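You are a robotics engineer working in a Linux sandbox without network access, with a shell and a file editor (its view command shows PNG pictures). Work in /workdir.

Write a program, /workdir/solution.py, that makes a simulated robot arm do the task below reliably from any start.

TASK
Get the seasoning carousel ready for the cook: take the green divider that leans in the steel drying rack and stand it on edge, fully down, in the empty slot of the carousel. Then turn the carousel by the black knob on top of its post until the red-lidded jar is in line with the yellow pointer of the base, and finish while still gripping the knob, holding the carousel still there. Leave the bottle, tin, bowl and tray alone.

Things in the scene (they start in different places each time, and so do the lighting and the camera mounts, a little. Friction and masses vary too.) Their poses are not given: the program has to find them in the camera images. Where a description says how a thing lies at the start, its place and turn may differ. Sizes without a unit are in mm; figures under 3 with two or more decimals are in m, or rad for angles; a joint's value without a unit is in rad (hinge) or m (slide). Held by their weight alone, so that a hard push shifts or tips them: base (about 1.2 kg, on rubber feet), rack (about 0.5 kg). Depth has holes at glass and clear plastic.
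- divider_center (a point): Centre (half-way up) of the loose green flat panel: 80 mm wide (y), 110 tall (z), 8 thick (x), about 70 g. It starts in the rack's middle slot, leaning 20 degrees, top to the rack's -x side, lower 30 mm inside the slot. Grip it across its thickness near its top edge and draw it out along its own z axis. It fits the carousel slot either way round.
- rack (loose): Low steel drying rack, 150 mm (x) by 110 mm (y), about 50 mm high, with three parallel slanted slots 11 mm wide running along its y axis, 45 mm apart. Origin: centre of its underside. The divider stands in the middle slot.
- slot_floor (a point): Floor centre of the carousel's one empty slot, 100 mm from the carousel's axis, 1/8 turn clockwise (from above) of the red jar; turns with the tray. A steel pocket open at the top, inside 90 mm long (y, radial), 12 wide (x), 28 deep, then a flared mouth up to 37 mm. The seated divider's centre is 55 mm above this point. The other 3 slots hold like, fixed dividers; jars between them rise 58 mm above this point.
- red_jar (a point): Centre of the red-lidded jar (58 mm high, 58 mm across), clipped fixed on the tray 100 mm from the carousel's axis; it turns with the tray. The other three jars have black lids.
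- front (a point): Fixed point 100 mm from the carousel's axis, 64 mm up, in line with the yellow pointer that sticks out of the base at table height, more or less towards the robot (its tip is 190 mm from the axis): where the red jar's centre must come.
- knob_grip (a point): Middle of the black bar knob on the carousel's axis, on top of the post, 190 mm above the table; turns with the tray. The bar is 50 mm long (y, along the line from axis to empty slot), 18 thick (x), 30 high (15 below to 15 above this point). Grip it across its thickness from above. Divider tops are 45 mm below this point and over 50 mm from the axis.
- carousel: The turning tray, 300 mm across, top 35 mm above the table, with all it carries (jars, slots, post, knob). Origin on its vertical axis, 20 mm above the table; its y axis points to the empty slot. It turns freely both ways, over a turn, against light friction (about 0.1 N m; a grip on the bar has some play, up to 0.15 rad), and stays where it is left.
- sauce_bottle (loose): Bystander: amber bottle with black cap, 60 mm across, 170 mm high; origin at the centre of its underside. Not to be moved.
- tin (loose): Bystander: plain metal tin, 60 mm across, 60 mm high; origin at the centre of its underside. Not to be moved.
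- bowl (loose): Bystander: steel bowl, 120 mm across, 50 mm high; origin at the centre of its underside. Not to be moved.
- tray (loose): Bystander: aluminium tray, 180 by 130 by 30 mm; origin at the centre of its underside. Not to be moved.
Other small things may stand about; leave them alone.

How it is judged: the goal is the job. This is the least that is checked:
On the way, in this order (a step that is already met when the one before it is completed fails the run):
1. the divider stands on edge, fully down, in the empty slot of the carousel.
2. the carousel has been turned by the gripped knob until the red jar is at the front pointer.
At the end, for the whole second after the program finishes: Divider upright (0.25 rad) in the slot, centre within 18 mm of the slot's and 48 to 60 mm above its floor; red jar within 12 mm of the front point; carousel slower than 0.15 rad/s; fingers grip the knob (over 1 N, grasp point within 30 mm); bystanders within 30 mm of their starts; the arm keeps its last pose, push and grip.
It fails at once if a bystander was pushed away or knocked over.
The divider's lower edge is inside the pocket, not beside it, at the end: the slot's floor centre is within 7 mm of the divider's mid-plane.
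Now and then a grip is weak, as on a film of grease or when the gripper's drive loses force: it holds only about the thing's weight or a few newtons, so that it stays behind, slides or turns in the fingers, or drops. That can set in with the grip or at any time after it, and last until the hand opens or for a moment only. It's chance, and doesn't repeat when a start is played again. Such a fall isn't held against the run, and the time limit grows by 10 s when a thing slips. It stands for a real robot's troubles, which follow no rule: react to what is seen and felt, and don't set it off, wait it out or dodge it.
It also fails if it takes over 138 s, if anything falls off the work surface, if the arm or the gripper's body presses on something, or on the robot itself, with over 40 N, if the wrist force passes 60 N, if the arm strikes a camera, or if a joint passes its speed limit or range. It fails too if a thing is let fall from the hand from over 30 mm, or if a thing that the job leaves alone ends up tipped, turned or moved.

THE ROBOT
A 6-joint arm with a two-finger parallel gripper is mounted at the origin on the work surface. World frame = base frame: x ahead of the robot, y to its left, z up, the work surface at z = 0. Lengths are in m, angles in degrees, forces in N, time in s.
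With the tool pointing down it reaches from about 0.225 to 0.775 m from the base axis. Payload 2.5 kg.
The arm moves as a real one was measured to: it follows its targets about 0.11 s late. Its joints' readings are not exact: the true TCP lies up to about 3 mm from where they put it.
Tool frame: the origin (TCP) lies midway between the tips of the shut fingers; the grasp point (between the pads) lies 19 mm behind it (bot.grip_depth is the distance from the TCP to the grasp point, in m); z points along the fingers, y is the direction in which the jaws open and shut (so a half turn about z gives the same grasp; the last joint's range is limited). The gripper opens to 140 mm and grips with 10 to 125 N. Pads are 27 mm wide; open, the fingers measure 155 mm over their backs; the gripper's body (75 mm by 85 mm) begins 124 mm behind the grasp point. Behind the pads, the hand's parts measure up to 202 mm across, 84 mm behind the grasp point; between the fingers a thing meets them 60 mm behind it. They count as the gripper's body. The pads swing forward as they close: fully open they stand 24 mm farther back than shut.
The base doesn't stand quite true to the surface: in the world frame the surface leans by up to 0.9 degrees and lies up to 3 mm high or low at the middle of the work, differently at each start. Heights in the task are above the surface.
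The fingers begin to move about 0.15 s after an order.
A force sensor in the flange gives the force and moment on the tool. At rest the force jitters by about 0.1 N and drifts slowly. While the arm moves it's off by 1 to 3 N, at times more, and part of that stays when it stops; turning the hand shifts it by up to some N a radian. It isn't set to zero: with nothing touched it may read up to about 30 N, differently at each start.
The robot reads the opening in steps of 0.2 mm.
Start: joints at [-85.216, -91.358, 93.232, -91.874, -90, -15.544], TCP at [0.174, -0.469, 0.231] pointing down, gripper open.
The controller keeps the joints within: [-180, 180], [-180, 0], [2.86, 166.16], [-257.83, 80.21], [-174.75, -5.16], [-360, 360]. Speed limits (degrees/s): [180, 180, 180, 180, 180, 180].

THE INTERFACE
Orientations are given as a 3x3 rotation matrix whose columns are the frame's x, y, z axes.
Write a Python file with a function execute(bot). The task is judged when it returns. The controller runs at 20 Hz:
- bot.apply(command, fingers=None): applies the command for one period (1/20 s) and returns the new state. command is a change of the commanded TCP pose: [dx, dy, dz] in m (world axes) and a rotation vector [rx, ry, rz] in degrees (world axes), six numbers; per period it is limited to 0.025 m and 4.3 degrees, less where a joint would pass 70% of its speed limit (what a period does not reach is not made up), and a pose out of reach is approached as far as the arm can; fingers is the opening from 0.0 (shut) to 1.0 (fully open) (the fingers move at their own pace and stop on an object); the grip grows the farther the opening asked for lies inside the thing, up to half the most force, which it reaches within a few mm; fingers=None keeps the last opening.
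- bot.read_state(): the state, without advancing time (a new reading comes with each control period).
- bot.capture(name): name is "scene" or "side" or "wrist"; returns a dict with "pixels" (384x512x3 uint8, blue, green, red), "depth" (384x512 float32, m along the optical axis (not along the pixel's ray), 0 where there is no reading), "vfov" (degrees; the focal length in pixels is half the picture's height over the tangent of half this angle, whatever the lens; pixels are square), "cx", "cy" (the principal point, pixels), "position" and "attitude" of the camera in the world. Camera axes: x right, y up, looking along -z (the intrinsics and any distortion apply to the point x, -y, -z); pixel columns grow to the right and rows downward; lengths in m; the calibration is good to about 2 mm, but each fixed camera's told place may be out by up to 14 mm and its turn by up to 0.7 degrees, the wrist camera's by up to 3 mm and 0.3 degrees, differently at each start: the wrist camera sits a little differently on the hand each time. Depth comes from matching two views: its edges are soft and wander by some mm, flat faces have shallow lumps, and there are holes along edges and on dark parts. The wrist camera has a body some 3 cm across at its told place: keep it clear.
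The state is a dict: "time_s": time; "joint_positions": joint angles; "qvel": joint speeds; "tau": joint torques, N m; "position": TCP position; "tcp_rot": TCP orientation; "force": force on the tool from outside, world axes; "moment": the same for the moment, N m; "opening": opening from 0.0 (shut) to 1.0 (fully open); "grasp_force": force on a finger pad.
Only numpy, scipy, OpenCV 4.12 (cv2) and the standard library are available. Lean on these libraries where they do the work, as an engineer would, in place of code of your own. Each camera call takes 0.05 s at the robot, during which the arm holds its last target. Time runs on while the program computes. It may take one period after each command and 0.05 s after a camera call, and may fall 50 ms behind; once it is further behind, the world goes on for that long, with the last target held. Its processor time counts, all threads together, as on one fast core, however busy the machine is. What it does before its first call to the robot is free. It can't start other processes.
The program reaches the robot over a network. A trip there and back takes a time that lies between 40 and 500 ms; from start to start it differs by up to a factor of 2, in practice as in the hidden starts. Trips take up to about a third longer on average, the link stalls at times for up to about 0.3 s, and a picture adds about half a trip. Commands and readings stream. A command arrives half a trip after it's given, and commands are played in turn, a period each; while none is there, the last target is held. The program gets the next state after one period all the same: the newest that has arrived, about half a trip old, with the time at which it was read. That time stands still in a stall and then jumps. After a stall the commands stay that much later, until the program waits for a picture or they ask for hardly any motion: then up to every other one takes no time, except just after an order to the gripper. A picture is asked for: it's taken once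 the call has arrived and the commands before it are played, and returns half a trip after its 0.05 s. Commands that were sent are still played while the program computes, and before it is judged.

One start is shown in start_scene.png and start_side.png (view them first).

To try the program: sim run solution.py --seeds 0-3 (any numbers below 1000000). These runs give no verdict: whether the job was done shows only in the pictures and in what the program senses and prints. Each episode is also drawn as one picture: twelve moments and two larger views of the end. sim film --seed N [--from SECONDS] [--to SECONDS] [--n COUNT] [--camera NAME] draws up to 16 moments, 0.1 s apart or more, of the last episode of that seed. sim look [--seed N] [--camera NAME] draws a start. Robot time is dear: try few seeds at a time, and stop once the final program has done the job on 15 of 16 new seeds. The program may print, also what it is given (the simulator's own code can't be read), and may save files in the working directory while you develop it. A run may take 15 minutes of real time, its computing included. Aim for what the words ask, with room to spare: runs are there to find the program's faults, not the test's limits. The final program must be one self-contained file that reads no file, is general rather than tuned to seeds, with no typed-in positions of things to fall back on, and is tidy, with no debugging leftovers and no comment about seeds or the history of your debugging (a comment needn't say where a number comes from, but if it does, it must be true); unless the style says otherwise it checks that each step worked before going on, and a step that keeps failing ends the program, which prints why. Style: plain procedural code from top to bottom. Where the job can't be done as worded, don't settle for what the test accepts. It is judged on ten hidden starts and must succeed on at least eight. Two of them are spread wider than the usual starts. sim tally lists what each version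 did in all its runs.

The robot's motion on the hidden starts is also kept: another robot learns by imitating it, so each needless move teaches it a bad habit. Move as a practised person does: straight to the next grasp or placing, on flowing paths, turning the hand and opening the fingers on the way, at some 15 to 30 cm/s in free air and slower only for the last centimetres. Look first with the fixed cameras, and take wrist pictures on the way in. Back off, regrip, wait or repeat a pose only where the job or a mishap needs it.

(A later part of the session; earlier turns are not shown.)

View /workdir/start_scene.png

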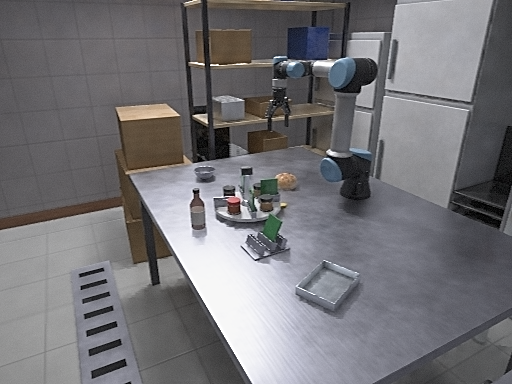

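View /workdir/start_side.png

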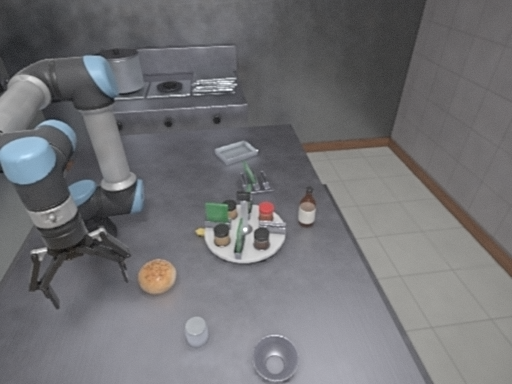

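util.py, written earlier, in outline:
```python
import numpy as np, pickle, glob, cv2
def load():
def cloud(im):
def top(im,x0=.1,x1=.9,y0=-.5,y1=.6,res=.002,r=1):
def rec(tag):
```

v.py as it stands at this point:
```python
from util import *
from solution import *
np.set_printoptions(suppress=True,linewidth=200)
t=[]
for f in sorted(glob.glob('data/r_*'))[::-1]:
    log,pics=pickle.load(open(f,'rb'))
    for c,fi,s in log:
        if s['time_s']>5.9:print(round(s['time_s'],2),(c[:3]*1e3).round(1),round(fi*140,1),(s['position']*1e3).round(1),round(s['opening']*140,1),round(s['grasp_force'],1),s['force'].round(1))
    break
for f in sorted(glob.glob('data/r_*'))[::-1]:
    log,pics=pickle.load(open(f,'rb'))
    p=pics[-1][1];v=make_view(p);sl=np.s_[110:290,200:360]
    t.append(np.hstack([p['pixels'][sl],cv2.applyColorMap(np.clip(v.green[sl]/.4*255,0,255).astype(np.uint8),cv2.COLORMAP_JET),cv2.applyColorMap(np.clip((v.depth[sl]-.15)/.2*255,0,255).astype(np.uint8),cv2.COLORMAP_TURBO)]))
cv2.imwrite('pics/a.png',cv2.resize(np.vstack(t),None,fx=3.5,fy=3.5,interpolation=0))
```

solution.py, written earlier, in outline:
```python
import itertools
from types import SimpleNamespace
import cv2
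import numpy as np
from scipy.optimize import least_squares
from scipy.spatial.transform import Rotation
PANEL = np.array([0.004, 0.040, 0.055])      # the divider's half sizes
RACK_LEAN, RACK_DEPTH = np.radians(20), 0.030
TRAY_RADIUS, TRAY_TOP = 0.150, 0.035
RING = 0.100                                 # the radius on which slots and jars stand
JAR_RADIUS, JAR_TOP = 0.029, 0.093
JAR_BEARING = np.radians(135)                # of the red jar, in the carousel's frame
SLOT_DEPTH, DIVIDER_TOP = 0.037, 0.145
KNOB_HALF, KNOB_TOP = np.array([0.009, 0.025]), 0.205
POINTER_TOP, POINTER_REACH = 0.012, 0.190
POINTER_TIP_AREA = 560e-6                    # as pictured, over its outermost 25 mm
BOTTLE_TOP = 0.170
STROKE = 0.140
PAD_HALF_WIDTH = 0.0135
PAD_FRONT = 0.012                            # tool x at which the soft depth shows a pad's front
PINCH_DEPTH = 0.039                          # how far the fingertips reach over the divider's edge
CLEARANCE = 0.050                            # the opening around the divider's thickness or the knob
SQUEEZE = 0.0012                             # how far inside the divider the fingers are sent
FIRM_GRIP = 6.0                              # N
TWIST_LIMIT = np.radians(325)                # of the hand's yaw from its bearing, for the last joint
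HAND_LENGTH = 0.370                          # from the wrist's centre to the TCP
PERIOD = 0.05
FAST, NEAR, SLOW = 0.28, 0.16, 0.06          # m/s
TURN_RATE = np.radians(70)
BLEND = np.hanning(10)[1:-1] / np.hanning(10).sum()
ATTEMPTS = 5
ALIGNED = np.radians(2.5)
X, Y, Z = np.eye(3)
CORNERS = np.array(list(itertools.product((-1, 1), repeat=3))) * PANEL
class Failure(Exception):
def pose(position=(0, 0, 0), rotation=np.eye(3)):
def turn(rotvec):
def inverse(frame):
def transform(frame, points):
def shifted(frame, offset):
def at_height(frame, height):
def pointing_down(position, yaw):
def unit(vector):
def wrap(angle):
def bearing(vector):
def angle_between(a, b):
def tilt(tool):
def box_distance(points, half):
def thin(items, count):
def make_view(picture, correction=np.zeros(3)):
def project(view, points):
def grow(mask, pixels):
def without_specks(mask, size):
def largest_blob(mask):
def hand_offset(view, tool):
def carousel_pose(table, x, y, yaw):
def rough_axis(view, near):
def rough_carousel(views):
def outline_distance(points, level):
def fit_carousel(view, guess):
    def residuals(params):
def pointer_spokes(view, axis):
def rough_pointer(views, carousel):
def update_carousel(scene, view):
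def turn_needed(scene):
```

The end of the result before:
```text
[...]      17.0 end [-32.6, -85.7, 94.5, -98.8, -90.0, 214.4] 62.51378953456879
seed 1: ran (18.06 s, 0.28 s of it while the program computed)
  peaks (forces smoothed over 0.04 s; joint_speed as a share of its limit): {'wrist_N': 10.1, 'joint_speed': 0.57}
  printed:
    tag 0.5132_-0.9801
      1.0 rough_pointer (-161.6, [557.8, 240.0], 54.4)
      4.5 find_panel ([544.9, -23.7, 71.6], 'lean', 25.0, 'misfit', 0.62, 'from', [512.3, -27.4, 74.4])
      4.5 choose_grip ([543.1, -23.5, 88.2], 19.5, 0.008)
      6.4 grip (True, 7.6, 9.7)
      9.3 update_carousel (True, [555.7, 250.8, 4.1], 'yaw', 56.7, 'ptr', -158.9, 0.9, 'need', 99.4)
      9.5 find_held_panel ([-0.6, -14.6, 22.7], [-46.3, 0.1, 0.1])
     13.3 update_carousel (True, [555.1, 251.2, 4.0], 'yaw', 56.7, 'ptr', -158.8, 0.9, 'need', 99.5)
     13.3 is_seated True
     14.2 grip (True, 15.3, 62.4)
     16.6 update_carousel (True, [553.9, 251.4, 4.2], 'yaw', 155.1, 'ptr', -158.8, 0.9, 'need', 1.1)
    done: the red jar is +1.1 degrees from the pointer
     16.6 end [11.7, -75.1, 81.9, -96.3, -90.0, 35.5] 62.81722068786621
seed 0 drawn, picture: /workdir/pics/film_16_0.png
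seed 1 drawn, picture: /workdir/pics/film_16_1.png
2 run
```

```bash
cd /workdir; cat > v.py <<'E'
from util import *
from solution import *
show('0.5132',5.9,17)
t=[]
for f in ('0.4857','0.5132'):
    log,pics=rec(f)
    p=pics[4][1];v=make_view(p);sl=np.s_[110:290,200:360]
    t.append(np.hstack([p['pixels'][sl],cv2.applyColorMap(np.clip(v.green[sl]/.4*255,0,255).astype(np.uint8),cv2.COLORMAP_JET),cv2.applyColorMap(np.clip((v.depth[sl]-.15)/.2*255,0,255).astype(np.uint8),cv2.COLORMAP_TURBO)]))
cv2.imwrite('pics/a.png',cv2.resize(np.vstack(t),None,fx=3.5,fy=3.5,interpolation=0))
E
python3 v.py
```

View /workdir/pics/a.png

View /workdir/pics/film_16_1.png

```text
5.92 [0. 0. 0.] 0.0 6.8 [540.6 -23.   94.9] 50.0 0.0 [-4.7 -9.5 -4. ] -0.01
5.95 [0. 0. 0.] 0.0 6.8 [541.2 -23.1  93.1] 50.0 0.0 [-4.9 -9.4 -4.4] -0.01
6.00 [0. 0. 0.] 0.0 6.8 [541.9 -23.3  91. ] 50.0 0.0 [ -5.5 -10.5  -3.7] -0.01
6.07 [0. 0. 0.] 0.0 6.8 [542.6 -23.4  89.3] 50.0 0.0 [-3.8 -9.9 -3.7] 0.02
6.11 [0. 0. 0.] 0.0 6.8 [542.8 -23.4  88.7] 50.0 0.0 [-4.3 -9.5 -3.8] -0.0
6.16 [0. 0. 0.] 0.0 6.8 [542.9 -23.4  88.3] 50.0 0.0 [-4.1 -9.8 -4. ] 0.0
6.20 [0. 0. 0.] 0.0 6.8 [543.  -23.5  88.2] 49.1 0.0 [-4.6 -9.5 -3.6] -0.0
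6.25 [0. 0. 0.] 0.0 6.8 [543.  -23.5  88.2] 38.0 0.0 [-4.7 -9.5 -3.6] -0.0
6.32 [0. 0. 0.] 0.0 6.8 [543.1 -23.5  88.2] 21.4 0.0 [-5.  -9.8 -4.1] -0.01
6.37 [0. 0. 0.] 0.0 6.8 [543.1 -23.5  88.1] 9.1 0.0 [-5.  -9.9 -4. ] -0.01
6.38 [0. 0. 0.] 0.0 6.8 [543.1 -23.5  88.2] 7.6 9.7 [-7.5 -8.9  0.3] -0.01
6.42 [-0.1  0.   0.2] 0.0 6.8 [543.1 -23.5  88.2] 7.5 17.8 [-5.4 -9.1 -2.2] -0.0
6.47 [-0.3  0.1  0.9] 0.0 6.8 [543.1 -23.5  88.2] 7.5 17.8 [-5.1 -9.2 -2.4] -0.0
6.55 [-0.7  0.2  2.1] 0.0 6.8 [543.1 -23.5  88.2] 7.5 17.8 [-5.3 -9.3 -2.7] -0.01
6.60 [-1.3  0.3  3.7] 0.0 6.8 [543.1 -23.5  88.2] 7.5 17.8 [-5.2 -9.1 -2.7] 0.0
6.65 [-1.8  0.4  5.3] 0.0 6.8 [543.1 -23.5  88.2] 7.5 17.8 [-5.5 -9.2 -2.7] -0.0
6.70 [-2.3  0.5  6.6] 0.0 6.8 [543.1 -23.5  88.2] 7.5 17.8 [-5.4 -9.3 -2.7] -0.0
6.75 [-2.5  0.6  7.3] -0.0 6.8 [543.1 -23.5  88.2] 7.5 17.7 [-4.9 -9.2 -3.4] -0.0
6.80 [-2.5  0.7  7.6] -0.0 6.8 [542.9 -23.4  88.3] 7.5 17.7 [-4.7 -9.4 -5. ] -0.0
6.85 [-2.1  1.   8.1] -0.0 6.8 [542.7 -23.4  88.8] 7.5 17.7 [-4.5 -9.2 -5. ] -0.01
6.91 [-1.5  1.6  9.1] -0.1 6.8 [542.3 -23.3  90.1] 7.5 17.7 [-4.5 -9.7 -4.4] 0.0
6.95 [-0.7  2.3 10.3] -0.1 6.8 [542.1 -23.3  90.8] 7.5 17.7 [-3.8 -9.3 -5. ] 0.01
7.00 [ 0.1  3.1 11.6] -0.2 6.8 [541.3 -23.1  92.4] 7.5 17.7 [-3.2 -9.9 -5.5] 0.02
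7.07 [ 0.7  3.7 12.5] -0.2 6.8 [539.7 -22.8  96.9] 7.5 17.7 [ -3.8 -10.8  -5.5] 0.0
7.12 [ 1.  4. 13.] -0.2 6.8 [538.  -22.4 101.8] 7.5 17.7 [-4.8 -9.2 -4.9] 0.0
7.16 [ 1.1  4.1 13.2] -0.2 6.8 [536.3 -22.  106.8] 7.5 17.7 [-4.6 -9.  -6. ] -0.0
7.21 [ 1.1  4.1 13.2] -0.2 6.8 [534.1 -21.4 113.7] 7.5 17.7 [ -4.9 -10.4  -5.1] -0.01
7.26 [ 1.1  4.1 13.2] -0.2 6.8 [531.9 -20.6 121.2] 7.5 17.7 [ -4.5 -10.4  -5.4] -0.0
7.31 [ 1.1  4.1 13.2] -0.2 6.8 [530.  -19.6 129.5] 7.5 17.7 [ -5.2 -10.3  -4.5] -0.02
7.36 [ 1.1  4.1 13.2] -0.2 6.8 [528.6 -17.9 138.6] 7.5 17.7 [ -5.9 -10.9  -4.9] -0.02
7.41 [ 1.1  4.3 12.9] -0.2 6.8 [527.9 -15.6 148.9] 7.5 17.7 [ -5.4 -10.8  -4.8] -0.03
7.44 [ 1.3  5.  11.9] -0.3 6.8 [527.8 -13.7 156.4] 7.5 17.7 [-5.4 -9.7 -5.2] -0.03
7.49 [1.7 6.4 9.9] -0.4 6.8 [528.2 -10.4 168.3] 7.5 17.7 [ -4.4 -10.1  -4.4] -0.02
7.54 [2.2 8.3 7.2] -0.5 6.8 [529.   -6.7 181. ] 7.5 17.7 [-5.  -9.9 -5.1] 0.0
7.59 [ 2.8 10.3  4.3] -0.6 6.8 [530.   -2.8 193.9] 7.5 17.7 [ -4.2 -10.1  -5.5] 0.02
7.62 [ 3.2 11.9  2. ] -0.7 6.8 [530.7  -0.1 202.6] 7.5 17.7 [ -4.2 -10.4  -5.3] 0.03
7.67 [ 3.5 12.9  0.6] -0.8 6.8 [531.8   3.9 215.8] 7.5 17.7 [ -4.  -10.8  -4.7] 0.0
7.77 [ 3.5 13.3  0.1] -0.8 6.8 [533.8  11.4 239.9] 7.5 17.7 [ -4.4 -10.5  -3.8] 0.01
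7.82 [ 3.6 13.3  0. ] -0.8 6.8 [534.9  15.6 252.9] 7.5 17.7 [ -5.4 -10.2  -3.1] -0.0
7.87 [ 3.6 13.3  0. ] -0.8 6.8 [536.2  20.2 265.3] 7.5 17.7 [ -4.6 -10.4  -4.5] -0.01
7.92 [ 3.6 13.3  0. ] -0.8 6.8 [537.7  25.7 276.6] 7.5 17.7 [ -5.6 -11.6  -3.2] -0.02
7.96 [ 3.6 13.3  0. ] -0.8 6.8 [539.2  31.3 284.5] 7.5 17.7 [ -4.  -10.8  -3.1] -0.01
7.96 [ 3.6 13.3  0. ] -0.8 6.8 [539.2  31.3 284.5] 7.5 17.7 [ -4.  -10.8  -3.1] -0.01
7.99 [ 3.6 13.3  0. ] -0.8 6.8 [540.6  36.6 289.6] 7.5 17.7 [ -4.8 -10.7  -2.2] -0.02
8.04 [ 3.6 13.3  0. ] -0.8 6.8 [543.1  46.  295.2] 7.5 17.7 [ -5.7 -11.2  -3.5] -0.01
8.14 [ 3.6 13.3  0. ] -0.8 6.8 [549.2  69.2 300.1] 7.5 17.7 [-4.2 -9.9 -3.5] 0.01
8.19 [ 3.6 13.3  0. ] -0.8 6.8 [552.6  82.  300.8] 7.5 17.7 [-4.5 -9.1 -5.3] 0.02
8.27 [ 3.6 13.3  0. ] -0.8 6.8 [557.8 101.8 301.1] 7.5 17.7 [ -5.3 -10.4  -5. ] 0.03
8.32 [ 3.6 13.3  0. ] -0.8 6.8 [561.4 115.1 301.1] 7.5 17.7 [ -4.9 -10.5  -4.8] 0.05
8.34 [ 3.6 13.3  0. ] -0.8 6.8 [563.2 121.8 301.1] 7.5 17.7 [ -4.5 -11.1  -5.1] 0.05
8.39 [ 3.6 13.3  0. ] -0.8 6.8 [566.7 135.1 301.1] 7.5 17.7 [ -4.7 -10.3  -4.7] 0.04
8.45 [ 3.6 13.3  0. ] -0.8 6.8 [570.9 150.7 301.2] 7.5 17.7 [-3.8 -9.9 -5.2] 0.05
8.50 [ 3.5 13.   0. ] -0.8 6.8 [574.4 164.1 301.2] 7.5 17.7 [ -4.4 -10.   -5.1] 0.04
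8.57 [ 3.1 11.8  0. ] -0.7 6.8 [579.2 181.9 301.2] 7.5 17.7 [ -4.7 -10.4  -5.4] 0.06
8.61 [2.5 9.6 0. ] -0.6 6.8 [582.2 193.  301.2] 7.5 17.7 [-4.9 -9.  -5.4] 0.04
8.63 [1.8 6.7 0. ] -0.4 6.8 [584.  199.7 301.2] 7.5 17.7 [-4.9 -9.9 -4.5] 0.06
8.68 [1.  3.8 0. ] -0.2 6.8 [587.6 213.  301.2] 7.5 17.7 [ -4.4 -10.   -5.4] 0.06
8.76 [0.4 1.6 0. ] -0.1 6.8 [592.9 233.1 301.3] 7.5 17.7 [ -4.3 -10.2  -5.2] 0.06
8.80 [0.1 0.3 0. ] -0.0 6.8 [595.9 244.2 301.3] 7.5 17.7 [ -4.8 -10.8  -4.9] 0.07
9.53 [-0.   0.  -0.4] 0.0 6.8 [616.1 321.3 300.9] 7.5 17.7 [-5.2 -9.7 -4.9] 0.08
9.59 [-0.1  0.2 -1.6] 0.0 6.8 [616.1 321.3 300.9] 7.5 17.7 [-5.  -9.6 -4.8] 0.08
9.62 [-0.1  0.4 -3.8] 0.1 6.8 [616.1 321.3 300.9] 7.5 17.7 [-4.9 -9.7 -4.6] 0.07
9.66 [-0.2  0.8 -6.7] 0.1 6.8 [616.1 321.3 300.9] 7.5 17.7 [-5.5 -9.8 -4.5] 0.08
9.71 [-0.4  1.1 -9.6] 0.2 6.8 [616.1 321.3 300.9] 7.5 17.7 [-5.  -9.5 -4.9] 0.07
9.77 [ -0.4   1.4 -11.9] 0.2 6.8 [616.1 321.3 300.9] 7.5 17.7 [-4.8 -9.7 -4.6] 0.07
9.84 [ -0.5   1.5 -13.1] 0.3 6.8 [616.1 321.3 300.9] 7.5 17.7 [-5.  -9.5 -4.5] 0.07
9.89 [ -0.5   1.5 -13.5] 0.3 6.8 [616.1 321.3 300.7] 7.5 17.7 [-4.8 -9.7 -4.7] 0.07
9.94 [ -0.5   1.5 -13.4] 0.3 6.8 [616.1 321.4 300.1] 7.5 17.7 [-5.3 -9.8 -4.4] 0.08
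9.99 [ -0.5   1.4 -13.1] 0.3 6.8 [616.1 321.6 298.5] 7.5 17.7 [ -5.4 -10.2  -4.2] 0.09
10.04 [ -0.4   1.3 -12.5] 0.2 6.8 [616.1 322.1 294.9] 7.5 17.7 [ -4.  -10.6  -2.5] 0.09
10.09 [ -0.3   1.  -11.4] 0.2 6.8 [616.  322.8 288.8] 7.5 17.7 [ -4.2 -10.   -3.2] 0.08
10.14 [ -0.2   0.6 -10.2] 0.1 6.8 [615.8 323.8 280.1] 7.5 17.7 [ -3.8 -10.7  -2.6] 0.09
10.19 [-0.2  0.3 -8.9] 0.1 6.8 [615.4 325.1 269.2] 7.5 17.7 [-4.3 -9.1 -2.9] 0.09
10.24 [-0.1  0.1 -7.6] 0.0 6.8 [614.9 326.5 256.8] 7.5 17.7 [-4.7 -9.9 -3.2] 0.08
10.28 [-0.1  0.  -6.4] 0.0 6.8 [614.5 327.7 246. ] 7.5 17.7 [ -3.8 -10.4  -4.1] 0.07
10.33 [-0.  -0.  -5.2] 0.0 6.8 [614.  329.2 232.8] 7.5 17.7 [ -4.  -10.2  -5.3] 0.08
10.37 [-0.  -0.  -4.2] 0.0 6.8 [613.6 330.2 224. ] 7.5 17.7 [ -4.2 -10.2  -4.3] 0.09
10.42 [-0.  -0.  -3.4] 0.0 6.8 [613.1 331.5 211.2] 7.5 17.7 [-4.7 -9.4 -5.4] 0.08
10.48 [-0. -0. -3.] 0.0 6.8 [612.3 332.8 196.4] 7.5 17.7 [-3.9 -9.8 -4.4] 0.08
10.53 [-0.  -0.  -2.9] 0.0 6.8 [612.2 333.6 187. ] 7.5 17.7 [-4.9 -9.8 -5.5] 0.07
10.59 [-0.  -0.  -2.9] 0.0 6.8 [611.9 334.2 176.5] 7.5 17.7 [ -3.8 -10.2  -5.2] 0.09
10.64 [-0.  -0.  -2.9] 0.0 6.8 [611.7 334.4 168.4] 7.5 17.7 [ -4.8 -10.4  -5.2] 0.08
10.69 [-0.  -0.  -2.9] 0.0 6.8 [611.6 334.5 161.3] 7.5 17.7 [ -4.7 -10.4  -5.5] 0.08
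10.74 [-0.  -0.  -2.9] 0.0 6.8 [611.5 334.5 155.4] 7.5 17.7 [ -4.  -10.1  -5. ] 0.09
10.78 [-0.  -0.  -2.9] 0.0 6.8 [611.5 334.5 151.2] 7.5 17.7 [-3.9 -9.  -5. ] 0.08
10.83 [-0.  -0.  -2.9] 0.0 6.8 [611.4 334.6 147.1] 7.5 17.7 [-4.4 -9.3 -5. ] 0.08
10.83 [-0.  -0.  -2.8] 0.0 6.8 [611.4 334.6 147.1] 7.5 17.7 [-4.4 -9.3 -5. ] 0.08
10.88 [-0.  -0.  -2.6] 0.0 6.8 [611.4 334.6 144.2] 7.5 17.7 [-4.2 -9.7 -4.8] 0.09
10.93 [-0.  -0.  -2.1] 0.0 6.8 [611.4 334.6 141. ] 7.5 17.7 [ -4.5 -10.2  -5.2] 0.08
11.03 [-0.  -0.  -1.5] 0.0 6.8 [611.4 334.6 135.1] 7.5 17.7 [-4.2 -9.6 -4.6] 0.08
11.07 [-0.  -0.  -0.8] 0.0 6.8 [611.4 334.6 132.1] 7.5 17.7 [-4.6 -9.8 -4.1] 0.08
11.14 [-0.  -0.  -0.3] 0.0 6.8 [611.4 334.6 128.3] 7.5 17.7 [ -4.4 -10.2  -5.1] 0.08
11.19 [-0.  -0.  -0.1] 0.0 6.8 [611.4 334.6 125.3] 7.5 17.7 [-4.6 -9.8 -3.9] 0.08
11.24 [0. 0. 0.] 0.0 50.0 [611.3 334.5 122.5] 7.5 17.7 [ -4.9 -10.   -5. ] 0.08
11.29 [0. 0. 0.] 0.0 50.0 [611.3 334.5 119.6] 7.5 17.7 [ -4.2 -10.5  -4.8] 0.09
11.33 [0. 0. 0.] 0.0 50.0 [611.3 334.5 117.4] 7.5 17.7 [-4.4 -9.5 -4.4] 0.09
11.38 [0. 0. 0.] 0.0 50.0 [611.2 334.5 115. ] 7.5 17.7 [-3.7 -9.6 -4.3] 0.08
11.44 [0. 0. 0.] 0.0 50.0 [611.2 334.5 113. ] 7.5 17.7 [ -4.4 -10.7  -4.9] 0.09
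11.48 [-0.  -0.   0.2] -0.0 50.0 [611.2 334.5 111.9] 7.5 17.7 [ -4.1 -10.4  -4.7] 0.09
11.53 [-0.1 -0.2  0.9] -0.0 50.0 [611.2 334.5 111.2] 7.5 17.7 [ -4.2 -10.3  -4.9] 0.09
11.57 [-0.3 -0.5  2.1] -0.0 50.0 [611.2 334.5 110.8] 7.5 17.7 [ -4.  -10.2  -4.8] 0.09
11.62 [-0.5 -0.8  3.7] -0.0 50.0 [611.2 334.5 110.6] 7.5 17.7 [ -4.5 -10.   -4.9] 0.08
11.67 [-0.8 -1.2  5.3] -0.0 50.0 [611.2 334.5 110.6] 7.5 17.7 [ -4.2 -10.4  -4.9] 0.09
11.68 [-0.9 -1.4  6.5] -0.0 50.0 [611.2 334.5 110.5] 9.8 0.0 [ -4.1 -10.4  -4.2] 0.1
11.73 [-1.  -1.6  7.2] -0.0 50.0 [611.3 334.5 110.6] 21.6 0.0 [ -4.2 -10.2  -4.2] 0.09
11.81 [-1.1 -1.6  7.3] -0.0 50.0 [611.3 334.5 110.6] 40.2 0.0 [ -4.4 -10.1  -4.2] 0.09
11.87 [-1.2 -1.8  7.1] -0.0 50.0 [611.3 334.5 110.7] 49.6 0.0 [ -4.3 -10.2  -4.3] 0.08
11.92 [-1.5 -2.4  6.4] -0.0 50.0 [611.2 334.3 111.1] 50.0 0.0 [-4.4 -9.9 -4.5] 0.09
11.94 [-2.1 -3.2  5.3] -0.0 50.0 [611.1 334.3 111.5] 50.0 0.0 [ -4.1 -10.4  -4.4] 0.09
11.99 [-2.7 -4.2  4. ] -0.0 50.0 [610.8 333.9 113.1] 50.0 0.0 [ -3.8 -10.5  -4.8] 0.08
12.04 [-3.4 -5.2  2.8] 0.0 50.0 [610.3 333.3 115.9] 50.0 0.0 [ -3.7 -10.2  -4.7] 0.09
12.09 [-3.8 -5.9  1.8] 0.0 50.0 [609.7 332.3 120.2] 50.0 0.0 [-3.9 -9.9 -4.9] 0.08
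12.18 [-4.  -6.2  1.4] 0.0 50.0 [608.2 329.9 131.3] 50.0 0.0 [-4.7 -9.8 -4.4] 0.08
12.24 [-4.1 -6.3  1.3] 0.0 50.0 [607.1 328.1 139.5] 50.0 0.0 [-4.4 -9.6 -3.7] 0.08
12.29 [-4.1 -6.3  1.3] 0.0 50.0 [606.  326.4 146.5] 50.0 0.0 [-4.1 -9.8 -3.1] 0.08
12.34 [-4.1 -6.3  1.3] 0.0 50.0 [604.6 324.2 153.1] 50.0 0.0 [ -3.7 -10.   -4.1] 0.08
12.39 [-4.1 -6.3  1.3] 0.0 50.0 [602.8 321.3 158.9] 50.0 0.0 [ -3.7 -10.   -3.7] 0.08
12.43 [-4.  -6.1  1.2] 0.0 50.0 [600.8 318.3 162.8] 50.0 0.0 [ -4.6 -10.3  -2.6] 0.08
12.48 [-3.6 -5.6  1.1] 0.0 50.0 [597.9 313.8 166.6] 50.0 0.0 [-4.7 -9.  -3.2] 0.08
12.52 [-2.9 -4.5  0.9] 0.0 50.0 [595.7 310.4 168.5] 50.0 0.0 [-4.8 -9.1 -2.1] 0.07
12.57 [-2.1 -3.2  0.6] 0.0 50.0 [592.2 304.9 170.6] 50.0 0.0 [-4.3 -9.4 -3. ] 0.07
12.62 [-1.2 -1.8  0.4] 0.0 50.0 [587.9 298.3 172.4] 50.0 0.0 [-4.1 -9.2 -4. ] 0.08
12.68 [-0.5 -0.7  0.1] 0.0 50.0 [584.  292.4 173.8] 50.0 0.0 [-4.  -9.1 -2.9] 0.08
12.73 [-0.1 -0.2  0. ] 0.0 50.0 [579.3 285.2 175.3] 50.0 0.0 [ -4.5 -10.   -2.9] 0.08
13.31 [-0.  0. -0.] -0.0 30.0 [557.  251.  182.2] 50.0 0.0 [-4.4 -9.8 -3.7] 0.07
13.38 [-0.  0. -0.] -0.0 30.0 [557.  251.  182.1] 50.0 0.0 [-4.5 -9.4 -3.6] 0.08
13.44 [-0.1  0.1 -0. ] -0.0 30.0 [557.  251.  182.1] 50.0 0.0 [-4.6 -9.9 -3.8] 0.08
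13.49 [-0.1  0.1 -0. ] -0.0 30.0 [557.  251.  182.1] 50.0 0.0 [-4.4 -9.7 -3.8] 0.07
13.53 [-0.1  0.1 -0. ] -0.0 30.0 [557.  251.  182.1] 50.0 0.0 [-4.5 -9.7 -3.4] 0.08
13.58 [-0.1  0.1 -0. ] -0.0 30.0 [557.  251.  182.1] 50.0 0.0 [-4.8 -9.9 -3.7] 0.08
13.64 [-0.  0. -0.] -0.0 30.0 [557.  251.  182.1] 50.0 0.0 [-4.5 -9.7 -3.8] 0.08
13.69 [-0.  0. -0.] -0.0 30.0 [556.9 251.1 182.1] 50.0 0.0 [-4.4 -9.6 -3.7] 0.08
13.73 [0. 0. 0.] 0.0 0.0 [556.9 251.1 182.1] 46.0 0.0 [-4.5 -9.6 -3.7] 0.08
13.78 [0. 0. 0.] 0.0 0.0 [556.9 251.1 182.1] 33.9 0.0 [-4.5 -9.7 -4. ] 0.08
13.84 [0. 0. 0.] 0.0 0.0 [556.8 251.2 182.1] 30.0 0.0 [-4.4 -9.7 -4.4] 0.09
13.89 [0. 0. 0.] 0.0 0.0 [556.7 251.3 182. ] 30.0 0.0 [-4.4 -9.6 -4.3] 0.07
13.94 [0. 0. 0.] 0.0 0.0 [556.7 251.4 182. ] 30.0 0.0 [-4.5 -9.6 -4.4] 0.08
13.98 [0. 0. 0.] 0.0 0.0 [556.6 251.5 182. ] 30.0 0.0 [-4.5 -9.4 -3.8] 0.08
14.03 [0. 0. 0.] 0.0 0.0 [556.6 251.5 182. ] 30.0 0.0 [-4.4 -9.2 -4.3] 0.08
14.07 [0. 0. 0.] 0.0 0.0 [556.6 251.5 182. ] 30.0 0.0 [-4.4 -9.2 -3.9] 0.08
14.11 [0. 0. 0.] 0.0 0.0 [556.6 251.5 182. ] 30.0 0.0 [-4.5 -9.7 -3.8] 0.08
14.16 [0. 0. 0.] 0.0 0.0 [556.6 251.5 182. ] 24.1 0.0 [-4.5 -9.4 -3.9] 0.08
14.17 [0. 0. 0.] 0.0 0.0 [556.6 251.5 182. ] 22.1 0.0 [-4.3 -9.7 -4. ] 0.07
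14.22 [0. 0. 0.] 0.0 0.0 [556.4 251.7 182.3] 15.3 62.4 [-7.3 -9.4 -1.2] 0.02
14.30 [0. 0. 0.] 0.1 0.0 [556.4 251.6 182.3] 15.3 62.5 [-6.6 -9.2 -0.1] 0.01
14.35 [0. 0. 0.] 0.4 0.0 [556.4 251.7 182.3] 15.3 62.5 [-6.6 -9.3 -0.1] 0.01
14.37 [0. 0. 0.] 1.0 0.0 [556.4 251.6 182.3] 15.3 62.5 [-6.8 -9.2 -0.3] 0.01
14.42 [0. 0. 0.] 1.7 0.0 [556.4 251.6 182.3] 15.3 62.5 [-6.9 -9.2 -0.4] 0.01
14.53 [0. 0. 0.] 2.5 0.0 [556.4 251.6 182.3] 15.3 62.5 [-6.9 -9.1 -0.3] 0.0
14.58 [0. 0. 0.] 3.0 0.0 [556.4 251.6 182.3] 15.3 62.5 [-7.1 -9.2 -0.2] 0.01
14.63 [0. 0. 0.] 3.3 0.0 [556.4 251.7 182.3] 15.3 62.5 [-6.5 -9.7 -0.3] -0.0
14.68 [0. 0. 0.] 3.4 0.0 [556.4 251.6 182.3] 15.3 62.5 [-6.8 -9.1 -0.1] -0.02
14.73 [0. 0. 0.] 3.4 0.0 [556.4 251.6 182.3] 15.3 62.6 [-6.9 -9.1  0.1] -0.05
14.78 [0. 0. 0.] 3.4 0.0 [556.4 251.7 182.3] 15.3 62.6 [-6.7 -9.7  0.1] -0.07
14.84 [0. 0. 0.] 3.4 0.0 [556.4 251.7 182.3] 15.3 62.6 [-6.7 -8.8  0.3] -0.14
14.89 [0. 0. 0.] 3.4 0.0 [556.4 251.7 182.3] 15.3 62.6 [-7.1 -9.4 -0.1] -0.16
14.93 [0. 0. 0.] 3.4 0.0 [556.4 251.7 182.3] 15.3 62.6 [-7.7 -9.4  0.5] -0.16
14.98 [0. 0. 0.] 3.4 0.0 [556.3 251.7 182.3] 15.3 62.6 [ -6.5 -10.1   0.7] -0.14
15.04 [0. 0. 0.] 3.4 0.0 [556.3 251.7 182.3] 15.3 62.7 [-7.4 -9.4  0.4] -0.15
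15.09 [0. 0. 0.] 3.4 0.0 [556.2 251.8 182.3] 15.3 62.7 [ -7.2 -10.3   1.8] -0.13
15.12 [0. 0. 0.] 3.4 0.0 [556.2 251.8 182.3] 15.3 62.7 [-8.1 -9.8  1.2] -0.15
15.17 [0. 0. 0.] 3.4 0.0 [556.2 251.8 182.3] 15.3 62.7 [-7.3 -9.5  0.9] -0.15
15.20 [0. 0. 0.] 3.4 0.0 [556.1 251.8 182.3] 15.3 62.7 [-7.1 -9.6  0.3] -0.15
15.25 [0. 0. 0.] 3.4 0.0 [556.1 251.8 182.3] 15.3 62.8 [-7.2 -9.1  0.8] -0.15
15.32 [0. 0. 0.] 3.4 0.0 [556.  251.8 182.3] 15.3 62.8 [-7.1 -9.6  1.5] -0.16
15.38 [0. 0. 0.] 3.4 0.0 [556.  251.8 182.3] 15.3 62.8 [-6.9 -9.9  2.1] -0.16
15.43 [0. 0. 0.] 3.4 0.0 [555.9 251.8 182.3] 15.3 62.8 [-7.1 -9.7  3.3] -0.17
15.46 [0. 0. 0.] 3.4 0.0 [555.9 251.8 182.3] 15.3 62.8 [-5.8 -9.9  1.7] -0.17
15.49 [0. 0. 0.] 3.4 0.0 [556.  251.8 182.3] 15.3 62.8 [-5.9 -9.3  1.8] -0.18
15.53 [0. 0. 0.] 3.4 0.0 [556.  251.8 182.3] 15.3 62.8 [-6.  -8.4  1.7] -0.18
15.62 [0. 0. 0.] 3.4 0.0 [556.  251.7 182.3] 15.3 62.8 [-5.7 -8.8  1.7] -0.19
15.68 [0. 0. 0.] 3.4 0.0 [556.  251.7 182.3] 15.3 62.8 [-5.  -7.8  1.4] -0.2
15.73 [0. 0. 0.] 3.4 0.0 [556.  251.7 182.3] 15.3 62.8 [-4.5 -7.6  1.5] -0.17
15.78 [0. 0. 0.] 3.3 0.0 [556.  251.7 182.3] 15.3 62.8 [-4.1 -8.4  0.7] -0.13
15.82 [0. 0. 0.] 3.0 0.0 [556.  251.7 182.3] 15.3 62.8 [-4.4 -7.9  1.6] -0.21
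15.86 [0. 0. 0.] 2.5 0.0 [556.  251.7 182.3] 15.3 62.8 [-4.9 -8.3  2.1] -0.22
15.91 [0. 0. 0.] 1.7 0.0 [556.  251.6 182.3] 15.3 62.8 [-3.8 -7.3  1.7] -0.05
15.99 [0. 0. 0.] 1.0 0.0 [556.  251.6 182.3] 15.3 62.9 [-4.2 -8.7  2.5] -0.23
16.03 [0. 0. 0.] 0.4 0.0 [556.  251.6 182.3] 15.3 62.9 [-5.3 -8.6  2.7] -0.23
16.08 [0. 0. 0.] 0.1 0.0 [556.  251.5 182.3] 15.3 62.8 [-2.3 -8.5  1.6] -0.21
```

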